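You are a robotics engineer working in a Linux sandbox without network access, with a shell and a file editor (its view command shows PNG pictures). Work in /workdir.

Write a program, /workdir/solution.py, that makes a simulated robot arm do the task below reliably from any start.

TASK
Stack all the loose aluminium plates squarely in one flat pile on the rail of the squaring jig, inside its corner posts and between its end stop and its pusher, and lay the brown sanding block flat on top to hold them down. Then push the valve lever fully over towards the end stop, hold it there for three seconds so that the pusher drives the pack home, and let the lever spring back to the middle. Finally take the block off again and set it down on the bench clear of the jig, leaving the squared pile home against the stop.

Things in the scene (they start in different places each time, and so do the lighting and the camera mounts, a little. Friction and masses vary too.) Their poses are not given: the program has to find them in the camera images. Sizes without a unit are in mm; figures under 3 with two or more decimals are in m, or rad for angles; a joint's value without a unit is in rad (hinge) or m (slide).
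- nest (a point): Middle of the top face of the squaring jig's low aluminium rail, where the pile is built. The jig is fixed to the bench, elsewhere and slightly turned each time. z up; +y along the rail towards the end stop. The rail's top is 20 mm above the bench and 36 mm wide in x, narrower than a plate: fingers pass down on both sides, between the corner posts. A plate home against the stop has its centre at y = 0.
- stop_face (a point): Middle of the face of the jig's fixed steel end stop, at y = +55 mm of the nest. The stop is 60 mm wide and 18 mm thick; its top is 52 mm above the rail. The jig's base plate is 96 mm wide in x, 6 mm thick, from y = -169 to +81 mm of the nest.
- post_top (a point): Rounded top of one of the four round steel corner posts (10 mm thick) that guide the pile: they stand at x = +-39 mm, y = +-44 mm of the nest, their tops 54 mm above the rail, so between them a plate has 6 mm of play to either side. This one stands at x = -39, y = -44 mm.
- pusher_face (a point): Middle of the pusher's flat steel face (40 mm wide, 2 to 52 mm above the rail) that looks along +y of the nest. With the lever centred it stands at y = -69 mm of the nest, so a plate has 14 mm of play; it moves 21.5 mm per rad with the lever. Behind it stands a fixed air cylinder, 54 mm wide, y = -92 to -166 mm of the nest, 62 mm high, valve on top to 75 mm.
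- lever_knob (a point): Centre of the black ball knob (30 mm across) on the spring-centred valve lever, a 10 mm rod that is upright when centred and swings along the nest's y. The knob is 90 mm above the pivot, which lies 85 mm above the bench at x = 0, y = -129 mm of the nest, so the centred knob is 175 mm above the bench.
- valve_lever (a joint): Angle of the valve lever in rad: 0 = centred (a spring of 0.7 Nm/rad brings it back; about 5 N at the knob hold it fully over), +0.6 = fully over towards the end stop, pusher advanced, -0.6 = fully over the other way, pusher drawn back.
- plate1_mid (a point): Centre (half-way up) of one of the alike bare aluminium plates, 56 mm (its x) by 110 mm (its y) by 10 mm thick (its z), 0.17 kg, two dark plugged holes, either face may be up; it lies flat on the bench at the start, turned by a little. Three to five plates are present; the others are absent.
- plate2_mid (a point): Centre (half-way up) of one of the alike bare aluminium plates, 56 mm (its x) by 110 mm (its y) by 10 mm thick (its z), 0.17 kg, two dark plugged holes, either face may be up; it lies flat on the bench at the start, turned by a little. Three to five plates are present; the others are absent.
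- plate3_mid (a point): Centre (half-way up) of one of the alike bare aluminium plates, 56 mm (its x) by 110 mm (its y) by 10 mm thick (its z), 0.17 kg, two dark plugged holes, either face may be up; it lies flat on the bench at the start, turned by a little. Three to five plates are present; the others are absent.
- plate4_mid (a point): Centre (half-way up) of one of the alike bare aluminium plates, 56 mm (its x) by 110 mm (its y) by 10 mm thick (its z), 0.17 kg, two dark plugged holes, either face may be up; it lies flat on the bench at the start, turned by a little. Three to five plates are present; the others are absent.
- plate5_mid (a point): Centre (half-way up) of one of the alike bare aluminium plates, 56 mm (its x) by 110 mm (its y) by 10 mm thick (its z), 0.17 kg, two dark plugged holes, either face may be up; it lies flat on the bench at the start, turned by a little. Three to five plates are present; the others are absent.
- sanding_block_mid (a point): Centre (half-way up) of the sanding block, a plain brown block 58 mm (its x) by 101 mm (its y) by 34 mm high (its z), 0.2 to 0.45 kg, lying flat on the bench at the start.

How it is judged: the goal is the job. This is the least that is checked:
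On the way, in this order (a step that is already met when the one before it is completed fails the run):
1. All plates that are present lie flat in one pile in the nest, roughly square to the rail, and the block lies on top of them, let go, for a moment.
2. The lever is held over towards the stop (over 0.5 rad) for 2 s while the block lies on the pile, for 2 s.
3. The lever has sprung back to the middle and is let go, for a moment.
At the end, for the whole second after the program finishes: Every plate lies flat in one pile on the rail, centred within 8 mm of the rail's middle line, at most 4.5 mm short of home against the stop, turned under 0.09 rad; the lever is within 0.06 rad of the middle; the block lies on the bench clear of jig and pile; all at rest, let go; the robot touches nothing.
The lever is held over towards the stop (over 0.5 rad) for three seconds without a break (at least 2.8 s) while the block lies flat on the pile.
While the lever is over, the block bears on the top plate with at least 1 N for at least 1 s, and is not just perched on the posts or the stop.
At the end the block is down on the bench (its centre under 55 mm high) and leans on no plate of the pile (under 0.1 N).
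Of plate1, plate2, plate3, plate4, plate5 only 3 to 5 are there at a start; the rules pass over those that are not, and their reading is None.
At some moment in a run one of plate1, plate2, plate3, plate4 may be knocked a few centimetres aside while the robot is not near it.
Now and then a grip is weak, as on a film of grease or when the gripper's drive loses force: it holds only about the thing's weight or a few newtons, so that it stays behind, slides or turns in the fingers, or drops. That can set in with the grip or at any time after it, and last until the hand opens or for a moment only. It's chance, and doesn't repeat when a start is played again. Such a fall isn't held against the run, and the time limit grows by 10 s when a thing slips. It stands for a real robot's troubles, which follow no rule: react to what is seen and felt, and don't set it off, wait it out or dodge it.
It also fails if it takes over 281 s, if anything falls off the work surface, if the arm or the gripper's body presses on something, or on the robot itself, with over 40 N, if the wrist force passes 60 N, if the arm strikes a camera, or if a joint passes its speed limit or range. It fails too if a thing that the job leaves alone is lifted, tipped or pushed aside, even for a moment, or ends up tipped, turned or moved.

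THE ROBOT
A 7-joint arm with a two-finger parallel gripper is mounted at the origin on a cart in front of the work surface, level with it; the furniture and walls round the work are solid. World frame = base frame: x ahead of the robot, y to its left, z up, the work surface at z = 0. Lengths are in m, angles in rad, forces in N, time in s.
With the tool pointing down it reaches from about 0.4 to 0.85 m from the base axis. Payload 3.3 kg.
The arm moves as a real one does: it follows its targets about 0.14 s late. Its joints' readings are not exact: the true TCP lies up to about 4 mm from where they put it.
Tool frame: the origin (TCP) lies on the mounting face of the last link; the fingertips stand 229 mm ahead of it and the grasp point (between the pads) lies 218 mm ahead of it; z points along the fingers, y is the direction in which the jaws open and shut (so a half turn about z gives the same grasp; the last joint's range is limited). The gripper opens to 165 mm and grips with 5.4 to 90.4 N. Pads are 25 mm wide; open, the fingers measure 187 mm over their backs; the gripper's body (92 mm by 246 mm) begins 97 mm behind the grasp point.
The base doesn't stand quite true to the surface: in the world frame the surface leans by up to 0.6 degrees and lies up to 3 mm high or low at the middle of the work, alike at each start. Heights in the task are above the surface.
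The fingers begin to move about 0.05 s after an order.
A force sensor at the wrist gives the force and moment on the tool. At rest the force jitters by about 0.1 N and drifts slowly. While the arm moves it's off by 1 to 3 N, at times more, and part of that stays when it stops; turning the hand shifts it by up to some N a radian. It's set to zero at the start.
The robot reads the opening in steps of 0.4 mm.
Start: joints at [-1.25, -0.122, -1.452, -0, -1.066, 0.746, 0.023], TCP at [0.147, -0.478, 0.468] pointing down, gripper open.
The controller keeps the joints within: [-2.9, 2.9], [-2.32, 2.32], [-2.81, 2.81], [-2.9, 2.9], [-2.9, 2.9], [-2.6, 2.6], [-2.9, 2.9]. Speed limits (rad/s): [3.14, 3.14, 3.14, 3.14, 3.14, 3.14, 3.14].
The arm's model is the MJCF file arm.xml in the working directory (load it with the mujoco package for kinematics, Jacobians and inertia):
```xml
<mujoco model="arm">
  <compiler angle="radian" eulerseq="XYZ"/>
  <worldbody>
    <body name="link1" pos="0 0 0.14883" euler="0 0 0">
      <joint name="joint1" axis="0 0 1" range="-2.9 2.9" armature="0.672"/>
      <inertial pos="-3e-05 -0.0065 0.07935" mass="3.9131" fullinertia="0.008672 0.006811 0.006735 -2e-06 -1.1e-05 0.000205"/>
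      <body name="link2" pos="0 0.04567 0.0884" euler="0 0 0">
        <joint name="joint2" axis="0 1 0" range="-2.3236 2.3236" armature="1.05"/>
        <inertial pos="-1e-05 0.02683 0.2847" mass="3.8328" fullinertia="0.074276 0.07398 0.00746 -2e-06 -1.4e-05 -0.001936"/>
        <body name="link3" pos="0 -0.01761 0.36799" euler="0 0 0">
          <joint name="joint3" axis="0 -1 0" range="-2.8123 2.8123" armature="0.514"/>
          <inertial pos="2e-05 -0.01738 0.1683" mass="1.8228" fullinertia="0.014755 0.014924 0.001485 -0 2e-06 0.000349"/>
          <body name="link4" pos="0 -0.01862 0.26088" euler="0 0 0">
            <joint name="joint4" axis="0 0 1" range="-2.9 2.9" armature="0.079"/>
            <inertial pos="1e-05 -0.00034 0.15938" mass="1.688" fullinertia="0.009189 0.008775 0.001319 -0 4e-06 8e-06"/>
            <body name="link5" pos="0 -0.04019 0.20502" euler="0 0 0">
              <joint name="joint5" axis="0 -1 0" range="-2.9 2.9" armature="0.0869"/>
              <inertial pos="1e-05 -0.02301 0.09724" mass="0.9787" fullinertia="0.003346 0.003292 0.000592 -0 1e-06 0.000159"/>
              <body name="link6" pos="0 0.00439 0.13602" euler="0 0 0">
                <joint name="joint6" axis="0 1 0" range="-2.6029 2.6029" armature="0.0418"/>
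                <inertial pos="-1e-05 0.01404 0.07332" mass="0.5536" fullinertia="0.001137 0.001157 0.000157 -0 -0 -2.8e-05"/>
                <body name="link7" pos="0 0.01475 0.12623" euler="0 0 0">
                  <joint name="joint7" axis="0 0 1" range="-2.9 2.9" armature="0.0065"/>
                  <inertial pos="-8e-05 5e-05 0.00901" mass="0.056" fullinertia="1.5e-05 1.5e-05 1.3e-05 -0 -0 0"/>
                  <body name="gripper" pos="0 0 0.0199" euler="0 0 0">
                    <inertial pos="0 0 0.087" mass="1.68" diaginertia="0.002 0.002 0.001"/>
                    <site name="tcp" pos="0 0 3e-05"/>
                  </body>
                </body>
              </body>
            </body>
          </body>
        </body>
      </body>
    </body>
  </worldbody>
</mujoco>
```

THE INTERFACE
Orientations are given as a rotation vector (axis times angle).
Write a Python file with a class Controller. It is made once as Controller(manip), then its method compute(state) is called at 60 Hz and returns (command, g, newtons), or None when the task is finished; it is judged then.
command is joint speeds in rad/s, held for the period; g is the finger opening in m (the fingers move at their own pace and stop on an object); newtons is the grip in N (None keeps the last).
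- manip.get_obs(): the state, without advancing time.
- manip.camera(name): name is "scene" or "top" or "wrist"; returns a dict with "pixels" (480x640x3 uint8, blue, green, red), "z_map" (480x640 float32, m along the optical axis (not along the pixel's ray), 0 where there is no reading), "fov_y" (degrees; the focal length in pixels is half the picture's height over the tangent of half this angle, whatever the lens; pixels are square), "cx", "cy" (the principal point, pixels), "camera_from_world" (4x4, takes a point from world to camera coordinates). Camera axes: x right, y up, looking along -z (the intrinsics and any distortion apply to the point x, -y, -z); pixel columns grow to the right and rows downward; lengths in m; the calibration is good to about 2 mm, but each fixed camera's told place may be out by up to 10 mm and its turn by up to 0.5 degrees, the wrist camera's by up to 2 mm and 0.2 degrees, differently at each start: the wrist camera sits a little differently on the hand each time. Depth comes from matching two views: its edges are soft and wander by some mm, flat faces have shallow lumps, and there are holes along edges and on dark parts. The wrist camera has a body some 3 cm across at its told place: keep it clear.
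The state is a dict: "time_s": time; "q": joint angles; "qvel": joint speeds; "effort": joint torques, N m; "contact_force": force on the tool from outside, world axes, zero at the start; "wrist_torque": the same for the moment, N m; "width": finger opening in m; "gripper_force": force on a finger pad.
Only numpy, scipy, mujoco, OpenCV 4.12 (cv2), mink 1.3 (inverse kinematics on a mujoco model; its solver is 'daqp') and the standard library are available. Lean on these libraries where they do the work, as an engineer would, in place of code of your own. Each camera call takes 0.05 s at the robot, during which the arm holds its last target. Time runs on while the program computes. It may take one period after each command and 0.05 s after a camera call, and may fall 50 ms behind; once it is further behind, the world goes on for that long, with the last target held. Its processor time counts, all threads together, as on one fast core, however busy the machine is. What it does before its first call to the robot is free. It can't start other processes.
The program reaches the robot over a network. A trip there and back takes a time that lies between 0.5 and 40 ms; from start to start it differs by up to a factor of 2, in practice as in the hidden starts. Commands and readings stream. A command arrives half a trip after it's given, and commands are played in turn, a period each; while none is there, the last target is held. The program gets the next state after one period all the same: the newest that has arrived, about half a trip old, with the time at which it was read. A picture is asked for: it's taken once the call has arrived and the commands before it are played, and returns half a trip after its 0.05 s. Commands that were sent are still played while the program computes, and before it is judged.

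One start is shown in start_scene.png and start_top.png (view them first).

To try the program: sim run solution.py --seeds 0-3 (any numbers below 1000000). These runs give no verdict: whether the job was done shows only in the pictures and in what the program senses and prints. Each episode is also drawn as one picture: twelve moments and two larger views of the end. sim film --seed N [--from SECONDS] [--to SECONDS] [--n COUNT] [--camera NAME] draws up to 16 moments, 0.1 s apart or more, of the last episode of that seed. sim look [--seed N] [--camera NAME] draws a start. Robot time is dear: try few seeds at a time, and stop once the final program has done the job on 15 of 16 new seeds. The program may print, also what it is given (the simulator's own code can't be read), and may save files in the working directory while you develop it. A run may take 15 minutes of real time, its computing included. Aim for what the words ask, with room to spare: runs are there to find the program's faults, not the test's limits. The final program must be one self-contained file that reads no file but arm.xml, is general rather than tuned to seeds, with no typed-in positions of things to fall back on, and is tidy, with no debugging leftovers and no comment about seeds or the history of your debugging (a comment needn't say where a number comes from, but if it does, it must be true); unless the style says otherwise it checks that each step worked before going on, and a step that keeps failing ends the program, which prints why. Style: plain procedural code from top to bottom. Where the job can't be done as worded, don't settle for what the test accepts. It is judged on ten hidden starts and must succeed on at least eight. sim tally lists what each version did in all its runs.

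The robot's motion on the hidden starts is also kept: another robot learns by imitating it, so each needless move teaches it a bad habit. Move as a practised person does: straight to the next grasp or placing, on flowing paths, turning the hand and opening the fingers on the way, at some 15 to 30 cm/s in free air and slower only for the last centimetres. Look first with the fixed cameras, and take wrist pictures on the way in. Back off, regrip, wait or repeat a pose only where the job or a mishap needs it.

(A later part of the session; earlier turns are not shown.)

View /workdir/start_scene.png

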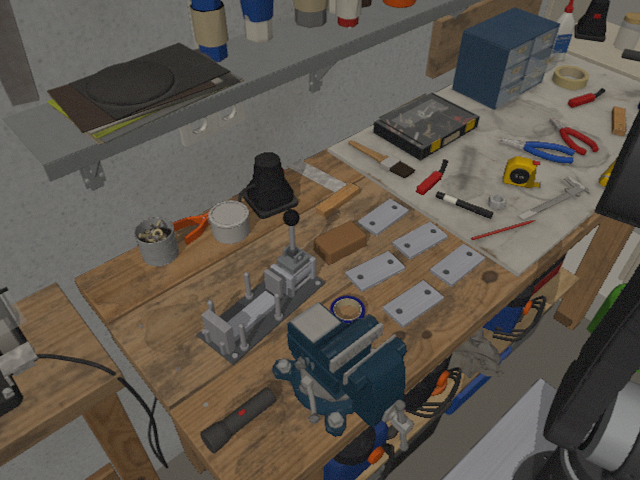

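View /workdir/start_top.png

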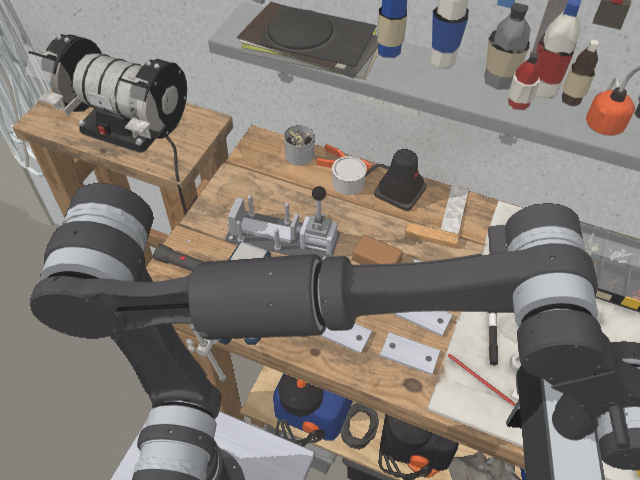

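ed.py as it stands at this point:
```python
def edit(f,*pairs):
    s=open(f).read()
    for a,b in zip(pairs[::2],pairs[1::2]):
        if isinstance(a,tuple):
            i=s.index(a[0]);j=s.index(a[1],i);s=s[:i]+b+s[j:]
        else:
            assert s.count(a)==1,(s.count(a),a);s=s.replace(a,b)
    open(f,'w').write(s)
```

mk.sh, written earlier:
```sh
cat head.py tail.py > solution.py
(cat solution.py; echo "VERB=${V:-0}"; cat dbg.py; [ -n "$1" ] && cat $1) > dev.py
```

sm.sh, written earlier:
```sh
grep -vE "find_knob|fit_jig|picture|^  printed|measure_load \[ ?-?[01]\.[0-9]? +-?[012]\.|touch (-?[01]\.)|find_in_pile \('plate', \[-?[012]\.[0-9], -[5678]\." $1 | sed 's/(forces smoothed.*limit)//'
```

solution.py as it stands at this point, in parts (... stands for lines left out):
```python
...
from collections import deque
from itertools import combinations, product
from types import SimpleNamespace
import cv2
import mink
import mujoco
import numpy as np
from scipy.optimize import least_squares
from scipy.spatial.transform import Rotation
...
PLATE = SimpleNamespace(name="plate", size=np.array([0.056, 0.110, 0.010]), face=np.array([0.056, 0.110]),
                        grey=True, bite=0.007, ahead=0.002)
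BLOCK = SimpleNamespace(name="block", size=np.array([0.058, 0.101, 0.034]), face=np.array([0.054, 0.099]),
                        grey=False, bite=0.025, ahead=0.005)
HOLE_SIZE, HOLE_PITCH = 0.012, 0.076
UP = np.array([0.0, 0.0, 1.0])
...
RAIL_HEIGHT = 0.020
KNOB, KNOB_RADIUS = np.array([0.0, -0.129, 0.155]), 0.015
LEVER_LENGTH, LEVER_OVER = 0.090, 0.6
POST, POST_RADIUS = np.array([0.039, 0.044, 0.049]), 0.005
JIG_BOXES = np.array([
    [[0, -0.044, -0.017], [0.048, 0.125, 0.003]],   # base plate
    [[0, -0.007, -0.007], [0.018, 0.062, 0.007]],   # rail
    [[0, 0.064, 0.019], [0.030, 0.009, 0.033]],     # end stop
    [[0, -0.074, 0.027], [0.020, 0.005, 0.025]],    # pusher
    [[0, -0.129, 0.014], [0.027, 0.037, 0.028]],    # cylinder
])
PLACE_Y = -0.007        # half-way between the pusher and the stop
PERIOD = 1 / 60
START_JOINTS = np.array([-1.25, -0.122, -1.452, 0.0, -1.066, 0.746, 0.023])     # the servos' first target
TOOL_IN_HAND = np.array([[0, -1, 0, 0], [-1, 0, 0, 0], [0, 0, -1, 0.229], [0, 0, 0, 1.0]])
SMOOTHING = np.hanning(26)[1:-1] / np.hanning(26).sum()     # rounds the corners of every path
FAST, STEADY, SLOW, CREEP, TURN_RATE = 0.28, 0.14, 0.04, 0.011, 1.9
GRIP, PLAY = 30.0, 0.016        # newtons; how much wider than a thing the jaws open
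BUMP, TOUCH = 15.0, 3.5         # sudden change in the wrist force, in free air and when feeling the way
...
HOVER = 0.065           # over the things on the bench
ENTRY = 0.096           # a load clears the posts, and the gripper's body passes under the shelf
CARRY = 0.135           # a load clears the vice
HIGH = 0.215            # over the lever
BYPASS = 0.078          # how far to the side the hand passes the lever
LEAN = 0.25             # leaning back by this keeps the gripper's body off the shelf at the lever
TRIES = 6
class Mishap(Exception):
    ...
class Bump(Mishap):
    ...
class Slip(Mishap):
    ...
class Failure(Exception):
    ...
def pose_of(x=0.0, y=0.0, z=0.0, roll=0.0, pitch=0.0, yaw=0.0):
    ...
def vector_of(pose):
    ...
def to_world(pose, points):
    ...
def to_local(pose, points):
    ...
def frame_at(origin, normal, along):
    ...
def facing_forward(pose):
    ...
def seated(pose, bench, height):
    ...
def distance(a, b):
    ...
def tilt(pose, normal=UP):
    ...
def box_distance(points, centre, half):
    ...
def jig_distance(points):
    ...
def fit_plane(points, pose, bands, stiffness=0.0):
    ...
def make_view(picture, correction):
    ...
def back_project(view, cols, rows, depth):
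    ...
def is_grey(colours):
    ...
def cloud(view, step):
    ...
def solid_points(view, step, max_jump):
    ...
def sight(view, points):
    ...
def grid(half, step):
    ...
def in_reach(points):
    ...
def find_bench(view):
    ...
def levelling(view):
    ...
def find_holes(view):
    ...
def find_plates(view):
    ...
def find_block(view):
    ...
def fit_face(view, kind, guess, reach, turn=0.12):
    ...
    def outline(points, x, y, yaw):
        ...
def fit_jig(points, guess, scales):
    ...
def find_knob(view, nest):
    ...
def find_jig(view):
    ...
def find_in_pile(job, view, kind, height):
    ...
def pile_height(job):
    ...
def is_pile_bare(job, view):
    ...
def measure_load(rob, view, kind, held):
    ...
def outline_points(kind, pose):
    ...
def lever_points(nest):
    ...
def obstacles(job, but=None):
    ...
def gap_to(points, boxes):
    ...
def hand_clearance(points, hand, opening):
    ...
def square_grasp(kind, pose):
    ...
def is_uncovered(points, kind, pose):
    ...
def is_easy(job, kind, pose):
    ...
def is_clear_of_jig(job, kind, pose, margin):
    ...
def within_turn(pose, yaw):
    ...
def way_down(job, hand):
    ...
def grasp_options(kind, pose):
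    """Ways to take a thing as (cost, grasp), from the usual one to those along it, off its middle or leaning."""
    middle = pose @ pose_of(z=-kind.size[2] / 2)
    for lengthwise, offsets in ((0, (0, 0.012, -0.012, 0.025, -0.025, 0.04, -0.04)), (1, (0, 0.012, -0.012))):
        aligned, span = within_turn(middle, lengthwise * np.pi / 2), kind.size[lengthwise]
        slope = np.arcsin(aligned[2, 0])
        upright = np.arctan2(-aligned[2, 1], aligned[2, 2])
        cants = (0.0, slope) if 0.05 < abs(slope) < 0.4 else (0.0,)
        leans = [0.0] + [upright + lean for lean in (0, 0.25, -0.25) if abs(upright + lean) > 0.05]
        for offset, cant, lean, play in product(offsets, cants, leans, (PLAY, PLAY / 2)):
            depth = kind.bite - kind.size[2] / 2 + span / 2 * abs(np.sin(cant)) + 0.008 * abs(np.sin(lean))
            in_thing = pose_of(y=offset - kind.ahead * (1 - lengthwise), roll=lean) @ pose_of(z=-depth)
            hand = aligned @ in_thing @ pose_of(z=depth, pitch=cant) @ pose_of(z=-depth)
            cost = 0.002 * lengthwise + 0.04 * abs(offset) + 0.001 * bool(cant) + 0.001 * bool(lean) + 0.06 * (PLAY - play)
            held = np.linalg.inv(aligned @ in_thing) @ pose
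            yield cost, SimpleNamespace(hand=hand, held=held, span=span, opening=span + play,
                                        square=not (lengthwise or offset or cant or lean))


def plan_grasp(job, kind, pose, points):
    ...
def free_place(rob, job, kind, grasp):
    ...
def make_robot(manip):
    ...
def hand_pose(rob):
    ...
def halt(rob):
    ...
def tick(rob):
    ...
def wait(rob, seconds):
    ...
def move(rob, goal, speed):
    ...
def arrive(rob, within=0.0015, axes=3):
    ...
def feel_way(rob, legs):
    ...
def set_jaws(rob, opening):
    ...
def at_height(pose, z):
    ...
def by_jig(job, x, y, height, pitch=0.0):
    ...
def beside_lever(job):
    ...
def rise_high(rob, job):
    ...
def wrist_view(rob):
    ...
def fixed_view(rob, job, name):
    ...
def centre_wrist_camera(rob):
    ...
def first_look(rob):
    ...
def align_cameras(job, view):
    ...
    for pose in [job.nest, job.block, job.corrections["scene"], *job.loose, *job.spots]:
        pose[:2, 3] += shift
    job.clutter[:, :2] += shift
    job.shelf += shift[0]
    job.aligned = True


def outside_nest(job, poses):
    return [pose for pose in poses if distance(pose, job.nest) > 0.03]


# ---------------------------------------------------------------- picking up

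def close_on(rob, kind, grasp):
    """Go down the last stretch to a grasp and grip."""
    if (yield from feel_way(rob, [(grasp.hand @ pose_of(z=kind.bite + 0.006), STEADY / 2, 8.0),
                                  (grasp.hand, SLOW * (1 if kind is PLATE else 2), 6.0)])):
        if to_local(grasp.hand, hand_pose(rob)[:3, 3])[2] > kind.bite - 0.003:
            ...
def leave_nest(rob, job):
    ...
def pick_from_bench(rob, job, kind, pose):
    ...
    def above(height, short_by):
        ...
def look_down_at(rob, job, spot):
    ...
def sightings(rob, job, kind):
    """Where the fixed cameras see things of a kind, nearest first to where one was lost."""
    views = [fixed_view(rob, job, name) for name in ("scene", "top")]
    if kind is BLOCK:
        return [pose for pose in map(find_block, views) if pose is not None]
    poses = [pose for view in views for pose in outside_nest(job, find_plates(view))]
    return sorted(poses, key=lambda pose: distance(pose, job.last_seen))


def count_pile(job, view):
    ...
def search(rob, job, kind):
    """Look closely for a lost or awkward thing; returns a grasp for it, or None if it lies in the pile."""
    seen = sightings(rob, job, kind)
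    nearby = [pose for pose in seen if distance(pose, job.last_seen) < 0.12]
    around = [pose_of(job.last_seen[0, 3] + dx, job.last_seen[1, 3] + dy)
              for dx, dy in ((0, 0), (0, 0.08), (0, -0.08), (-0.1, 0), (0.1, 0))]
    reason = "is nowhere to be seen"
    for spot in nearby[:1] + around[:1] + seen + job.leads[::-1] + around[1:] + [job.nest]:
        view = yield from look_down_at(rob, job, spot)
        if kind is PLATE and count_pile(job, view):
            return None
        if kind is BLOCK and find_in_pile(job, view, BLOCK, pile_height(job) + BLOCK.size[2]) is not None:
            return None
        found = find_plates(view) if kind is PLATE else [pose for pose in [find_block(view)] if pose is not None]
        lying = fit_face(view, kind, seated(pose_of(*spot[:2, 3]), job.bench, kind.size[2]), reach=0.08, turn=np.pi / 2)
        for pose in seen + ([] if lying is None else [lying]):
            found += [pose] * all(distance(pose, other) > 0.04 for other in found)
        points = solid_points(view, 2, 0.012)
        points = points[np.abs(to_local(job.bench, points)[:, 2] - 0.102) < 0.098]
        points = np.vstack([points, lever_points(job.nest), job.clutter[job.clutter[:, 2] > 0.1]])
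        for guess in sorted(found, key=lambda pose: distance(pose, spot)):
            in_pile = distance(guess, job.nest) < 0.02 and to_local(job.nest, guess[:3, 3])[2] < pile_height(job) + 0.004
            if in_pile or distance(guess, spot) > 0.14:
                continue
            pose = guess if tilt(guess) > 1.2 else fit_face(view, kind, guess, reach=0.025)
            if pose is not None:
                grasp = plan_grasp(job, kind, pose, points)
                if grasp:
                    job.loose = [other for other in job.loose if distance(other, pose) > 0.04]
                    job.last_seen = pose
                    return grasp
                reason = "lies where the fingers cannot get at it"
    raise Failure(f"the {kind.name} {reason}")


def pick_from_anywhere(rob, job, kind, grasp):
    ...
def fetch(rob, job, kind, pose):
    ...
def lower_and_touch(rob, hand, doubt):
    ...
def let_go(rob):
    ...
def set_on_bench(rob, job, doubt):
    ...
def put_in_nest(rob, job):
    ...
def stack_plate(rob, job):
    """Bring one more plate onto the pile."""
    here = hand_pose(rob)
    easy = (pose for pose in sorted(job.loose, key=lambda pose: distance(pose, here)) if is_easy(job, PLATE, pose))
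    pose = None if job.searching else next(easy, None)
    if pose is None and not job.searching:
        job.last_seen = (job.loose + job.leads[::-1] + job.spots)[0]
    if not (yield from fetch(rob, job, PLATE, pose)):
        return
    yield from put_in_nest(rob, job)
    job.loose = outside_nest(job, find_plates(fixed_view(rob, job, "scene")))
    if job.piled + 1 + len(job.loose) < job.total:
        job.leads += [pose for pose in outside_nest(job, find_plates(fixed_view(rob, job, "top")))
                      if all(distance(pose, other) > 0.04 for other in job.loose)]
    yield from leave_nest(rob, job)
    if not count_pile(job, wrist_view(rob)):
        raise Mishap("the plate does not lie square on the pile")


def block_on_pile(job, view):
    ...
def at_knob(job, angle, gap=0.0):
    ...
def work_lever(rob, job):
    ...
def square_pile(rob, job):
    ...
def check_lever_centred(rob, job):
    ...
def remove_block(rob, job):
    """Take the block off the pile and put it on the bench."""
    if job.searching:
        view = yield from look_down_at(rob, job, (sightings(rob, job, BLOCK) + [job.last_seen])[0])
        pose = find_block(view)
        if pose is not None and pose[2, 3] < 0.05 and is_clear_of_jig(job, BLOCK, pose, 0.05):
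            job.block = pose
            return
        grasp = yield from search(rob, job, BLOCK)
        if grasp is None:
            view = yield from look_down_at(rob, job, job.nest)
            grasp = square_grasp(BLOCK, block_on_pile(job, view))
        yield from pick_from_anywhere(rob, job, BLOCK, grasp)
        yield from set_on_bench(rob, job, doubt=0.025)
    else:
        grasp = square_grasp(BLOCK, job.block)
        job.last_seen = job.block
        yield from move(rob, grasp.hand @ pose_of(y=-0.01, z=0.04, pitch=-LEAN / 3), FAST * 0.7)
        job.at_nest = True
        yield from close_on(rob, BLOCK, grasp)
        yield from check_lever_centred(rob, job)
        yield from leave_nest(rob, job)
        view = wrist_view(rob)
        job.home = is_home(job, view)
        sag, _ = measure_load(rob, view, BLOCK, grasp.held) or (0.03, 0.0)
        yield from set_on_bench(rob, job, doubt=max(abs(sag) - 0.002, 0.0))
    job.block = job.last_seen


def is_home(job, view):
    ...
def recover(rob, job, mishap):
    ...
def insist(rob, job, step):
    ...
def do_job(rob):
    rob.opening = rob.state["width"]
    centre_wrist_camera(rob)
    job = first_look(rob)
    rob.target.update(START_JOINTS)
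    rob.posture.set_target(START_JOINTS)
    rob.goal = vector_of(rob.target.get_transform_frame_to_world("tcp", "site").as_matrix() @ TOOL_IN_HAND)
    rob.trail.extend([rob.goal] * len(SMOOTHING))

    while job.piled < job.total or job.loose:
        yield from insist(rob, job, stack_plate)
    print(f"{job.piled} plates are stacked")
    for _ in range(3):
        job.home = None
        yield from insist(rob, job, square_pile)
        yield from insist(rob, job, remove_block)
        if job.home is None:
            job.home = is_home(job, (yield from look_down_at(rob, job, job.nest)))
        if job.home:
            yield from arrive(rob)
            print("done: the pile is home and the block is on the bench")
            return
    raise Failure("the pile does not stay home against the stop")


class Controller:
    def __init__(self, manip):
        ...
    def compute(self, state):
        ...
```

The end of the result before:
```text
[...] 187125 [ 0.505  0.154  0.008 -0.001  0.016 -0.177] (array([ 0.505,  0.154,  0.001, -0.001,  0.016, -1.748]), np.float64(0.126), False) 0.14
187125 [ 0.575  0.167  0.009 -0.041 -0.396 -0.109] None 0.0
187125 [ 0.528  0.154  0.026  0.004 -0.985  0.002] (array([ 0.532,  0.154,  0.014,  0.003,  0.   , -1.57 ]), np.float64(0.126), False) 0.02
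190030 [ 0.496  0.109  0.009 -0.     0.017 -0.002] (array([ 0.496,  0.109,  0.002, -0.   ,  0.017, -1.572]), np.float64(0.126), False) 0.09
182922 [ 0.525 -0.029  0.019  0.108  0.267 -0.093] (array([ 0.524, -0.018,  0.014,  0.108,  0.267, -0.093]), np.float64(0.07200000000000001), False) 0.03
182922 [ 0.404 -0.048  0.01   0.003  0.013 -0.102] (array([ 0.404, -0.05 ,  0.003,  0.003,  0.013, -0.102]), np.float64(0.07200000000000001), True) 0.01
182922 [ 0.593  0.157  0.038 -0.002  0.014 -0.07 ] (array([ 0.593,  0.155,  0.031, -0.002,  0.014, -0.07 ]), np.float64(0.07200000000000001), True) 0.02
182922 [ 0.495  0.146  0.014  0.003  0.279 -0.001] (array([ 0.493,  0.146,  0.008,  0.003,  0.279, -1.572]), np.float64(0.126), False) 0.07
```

```bash
cd /workdir; rm d/r_*; python - <<'E'
from ed import edit
edit('tail.py',
'held = np.linalg.inv(aligned @ in_thing) @ pose','held = facing_forward(np.linalg.inv(aligned @ in_thing) @ pose)',
('def outside_nest','# ---------------------------------------------------------------- picking'),'''def is_part_of_jig(job, kind, pose):
    """Whether a supposed plate or block is really a piece of the jig or a plate already in the pile."""
    inside = to_local(job.nest, outline_points(kind, pose @ pose_of(z=-kind.size[2] / 2)))
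    pile = box_distance(inside, [0, PLACE_Y, 0], [0.034, 0.062, pile_height(job)])
    return np.mean(np.minimum(jig_distance(inside), pile) < 0) > 0.25


def loose_plates(rob, job, camera):
    """The plates that a fixed camera sees outside the nest."""
    return [pose for pose in find_plates(fixed_view(rob, job, camera))
            if distance(pose, job.nest) > 0.03 and not is_part_of_jig(job, PLATE, pose)]


''',
('    views = [fixed_view(rob, job, name)','    return sorted(poses'),'''    if kind is BLOCK:
        poses = [find_block(fixed_view(rob, job, camera)) for camera in ("scene", "top")]
        return [pose for pose in poses if pose is not None]
    poses = loose_plates(rob, job, "scene") + loose_plates(rob, job, "top")
''',
('            in_pile = distance','                continue'),'''            if distance(guess, spot) > 0.14 or is_part_of_jig(job, kind, guess):
''',
('    job.loose = outside_nest(job','    yield from leave_nest'),'''    job.loose = loose_plates(rob, job, "scene")
    job.total = max(job.total, job.piled + 1 + sum(pose[2, 3] < 0.014 and tilt(pose) < 0.1 for pose in job.loose))
    if job.piled + 1 + len(job.loose) < job.total:
        job.leads += [pose for pose in loose_plates(rob, job, "top")
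                      if all(distance(pose, other) > 0.04 for other in job.loose)]
''',
'while job.piled < job.total or job.loose:','while job.piled < job.total:',
'''    print(f"{job.piled} plates''','''    job.loose, job.leads = [], []
    print(f"{job.piled} plates''')
E
sh mk.sh i1.py; sim run dev.py --seeds 4-5 > o.txt; sh sm.sh o.txt;(echo "SALT=1;NDROP=2;WHEN=(.6,2.2);KINDS=('block',);PROB=.8"; cat inj.py) > i2.py; sh mk.sh i2.py; sim run dev.py --seeds 11-14 > o.txt; sh sm.sh o.txt
```

```text
seed 4: ran (66.46 s, 0.77 s of it while the program computed)
  peaks : {'wrist_N': 10.37, 'joint_speed': 0.7}
    found the jig, the block and 3 plates
    5.7 INJECT drop at [525.4, 105.1, 131.0]
    6.0 s: the plate slipped out of the fingers
      [8.02] find_in_pile ('plate', None) (20ms)
      [8.02] plan_grasp ([496.6, 146.6, 7.2, -1.3, 13.5, -84.3], ([0.0, 0.0, 7.0, -0.0, 0.0, -1570.8], np.float64(0.126), False)) (100ms)
    12.3 INJECT drop at [497.2, 146.6, 31.7]
    12.7 s: the plate slipped out of the fingers
      [15.03] find_in_pile ('plate', None) (16ms)
      [15.03] plan_grasp ([496.3, 146.4, 7.1, -1.0, 19.7, -91.0], ([-0.0, 0.0, 7.0, -0.0, 0.0, -1570.8], np.float64(0.126), False)) (100ms)
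    setting the plate down to get a better grip
    3 plates are stacked
      [50.77] measure_load [3.3 1.1] (0ms)
      [53.68] find_in_pile ('block', [-1.3, -6.9, 63.8, 4.7, -1.1, 2.5]) (16ms)
      [55.66] find_in_pile ('block', [-1.1, -2.1, 63.8, 0.7, -3.3, -9.4]) (16ms)
      [62.10] find_in_pile ('plate', [-1.2, 0.9, 30.0, -0.5, -0.4, 0.6]) (11ms)
      [62.10] measure_load [2.6 1.1] (4ms)
    done: the pile is home and the block is on the bench
    log /workdir/d/r_190203.pkl
seed 5: ran (77.19 s, 1.23 s of it while the program computed)
  peaks : {'wrist_N': 21.07, 'joint_speed': 0.69}
    found the jig, the block and 3 plates
    6.1 INJECT drop at [517.9, 99.4, 135.0]
      [6.25] measure_load None (0ms)
    6.2 s: the plate has shifted in the fingers
    6.5 s: the plate slipped out of the fingers
      [8.42] find_in_pile ('plate', None) (16ms)
      [8.42] plan_grasp ([504.9, 153.5, 7.6, 0.4, 15.8, -178.6], ([-0.0, 0.0, 7.0, -0.0, 0.0, -1570.8], np.float64(0.126), False)) (88ms)
    12.4 s: the plate slipped out of the fingers
      [15.46] find_in_pile ('plate', None) (20ms)
      [15.46] plan_grasp ([504.5, 153.9, 7.5, -0.6, 15.2, -187.4], ([0.0, 0.0, 7.0, -0.0, 0.0, -1570.8], np.float64(0.126), False)) (152ms)
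    19.8 INJECT drop at [505.6, 154.1, 28.3]
    20.2 s: the plate slipped out of the fingers
      [22.58] find_in_pile ('plate', None) (12ms)
      [22.58] plan_grasp ([505.6, 155.0, 7.5, -0.6, 18.9, -184.3], ([0.0, 0.0, 7.0, -0.0, 0.0, -1570.8], np.float64(0.126), False)) (128ms)
    setting the plate down to get a better grip
      [30.14] touch 33.3
    30.2 s: the hand ran into something
      [33.06] find_in_pile ('plate', None) (0ms)
      [33.06] plan_grasp ([604.7, -252.4, 38.9, 3.8, 16.3, 79.2], ([0.0, 2.0, 7.0, 0.0, 0.0, 0.0], np.float64(0.07200000000000001), True)) (16ms)
    3 plates are stacked
      [61.22] measure_load [5.4 1.5] (0ms)
      [64.31] find_in_pile ('block', [-1.2, -7.2, 64.0, 3.4, -5.4, -1.7]) (12ms)
      [66.22] find_in_pile ('block', [-0.7, -1.8, 63.9, 1.0, -1.3, -7.5]) (12ms)
      [72.64] find_in_pile ('plate', [-0.6, 0.7, 30.1, -0.6, 0.7, 2.2]) (12ms)
      [72.64] measure_load [5.1 1.5] (4ms)
    done: the pile is home and the block is on the bench
    log /workdir/d/r_187125.pkl
2 run
seed 11: ran (45.13 s, 0.29 s of it while the program computed)
  peaks : {'wrist_N': 11.99, 'joint_speed': 0.49}
    found the jig, the block and 3 plates
    3 plates are stacked
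      [31.45] find_in_pile ('block', [-0.0, -5.3, 64.1, 6.5, -1.4, -14.4]) (12ms)
      [33.77] find_in_pile ('block', [-0.4, -1.0, 64.1, 0.3, -3.0, -6.5]) (16ms)
      [40.16] find_in_pile ('plate', [0.8, 1.1, 30.3, 0.1, -0.8, 0.1]) (16ms)
    40.7 INJECT drop at [484.7, -57.8, 111.9]
    41.1 s: the block slipped out of the fingers
    done: the pile is home and the block is on the bench
    log /workdir/d/r_196369.pkl
seed 12: ran (70.93 s, 0.3 s of it while the program computed)
  peaks : {'wrist_N': 23.51, 'joint_speed': 0.49}
    found the jig, the block and 5 plates
    5 plates are stacked
      [43.83] measure_load [3.8 0.5] (0ms)
    43.9 INJECT drop at [522.8, 139.3, 122.5]
    44.3 s: the block slipped out of the fingers
      [46.21] find_in_pile ('block', None) (16ms)
      [46.21] plan_grasp ([563.3, 181.2, 102.7, -0.4, 13.4, 185.4], ([-0.0, 5.0, 25.0, -0.0, 0.0, 0.0], np.float64(0.07400000000000001), True)) (16ms)
    49.7 INJECT drop at [564.5, 175.8, 183.5]
    50.0 s: the block slipped out of the fingers
      [51.40] find_in_pile ('block', None) (16ms)
      [51.40] plan_grasp ([553.5, 177.9, 105.3, -2.9, 81.3, -85.6], ([0.0, 5.0, 25.0, 0.0, 0.0, 0.0], np.float64(0.07400000000000001), True)) (20ms)
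      [55.71] measure_load [2.2 1.1] (0ms)
      [58.28] find_in_pile ('block', [-1.1, -6.9, 84.1, 10.9, -3.2, -11.8]) (12ms)
      [60.26] find_in_pile ('block', [-0.9, -4.2, 83.9, 2.3, -3.0, 16.0]) (18ms)
      [66.48] find_in_pile ('plate', [1.1, 0.9, 50.0, -0.8, -2.1, -0.1]) (12ms)
      [66.48] measure_load [2.7 0.6] (0ms)
    done: the pile is home and the block is on the bench
    log /workdir/d/r_210467.pkl
seed 13: ran (73.95 s, 0.94 s of it while the program computed)
  peaks : {'wrist_N': 13.53, 'joint_speed': 0.7}
    found the jig, the block and 4 plates
    4 plates are stacked
    36.3 INJECT drop at [517.9, 97.9, 135.0]
      [36.44] measure_load None (0ms)
    36.4 s: the block has shifted in the fingers
    36.6 s: the block slipped out of the fingers
      [38.62] find_in_pile ('block', None) (0ms)
      [38.62] plan_grasp ([506.1, 148.0, 33.9, 1.0, 12.3, -327.7], ([0.0, -0.0, 25.0, -0.0, 0.0, -1570.8], np.float64(0.117), False)) (193ms)
    setting the block down to get a better grip
    43.7 INJECT drop at [508.9, 138.2, 205.0]
    44.1 s: the block slipped out of the fingers
      [45.98] find_in_pile ('block', None) (4ms)
      [45.98] plan_grasp ([505.5, 85.0, 33.9, 1.7, 11.4, -61.9], ([0.0, -7.2, 29.6, -261.4, 0.0, -1570.8], np.float64(0.117), False)) (285ms)
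    setting the block down to get a better grip
      [61.19] find_in_pile ('block', [-0.9, -8.2, 74.0, 4.0, -0.8, -12.1]) (12ms)
      [63.41] find_in_pile ('block', [-1.3, -6.0, 73.8, -0.6, -2.0, 2.1]) (16ms)
      [69.68] find_in_pile ('plate', [-0.4, 0.8, 40.1, 1.1, -1.6, 3.1]) (12ms)
    done: the pile is home and the block is on the bench
    log /workdir/d/r_192687.pkl
seed 14: ran (64.99 s, 0.6 s of it while the program computed)
  peaks : {'wrist_N': 13.2, 'joint_speed': 0.68}
    found the jig, the block and 5 plates
    5 plates are stacked
    43.1 INJECT drop at [585.1, 137.6, 102.2]
      [43.14] touch 22.5
      [44.62] find_in_pile ('block', [-5.5, -6.9, 84.3, 6.7, -4.9, -8.5]) (12ms)
      [46.93] find_in_pile ('block', [-5.5, -1.3, 84.1, 0.7, -4.9, -11.2]) (18ms)
    53.0 INJECT drop at [539.3, 80.3, 127.4]
      [53.17] find_in_pile ('plate', [-0.6, 0.4, 50.1, 1.1, -0.9, -11.4]) (12ms)
      [53.17] measure_load None (4ms)
    53.4 s: the block slipped out of the fingers
      [55.17] find_in_pile ('block', None) (0ms)
      [55.17] plan_grasp ([531.9, 27.1, 31.0, 3.1, 25.9, 123.7], ([0.0, 4.6, 26.5, -275.3, 0.0, -1570.8], np.float64(0.117), False)) (156ms)
      [62.51] touch 2.5
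    done: the pile is home and the block is on the bench
    log /workdir/d/r_177759.pkl
4 run
```

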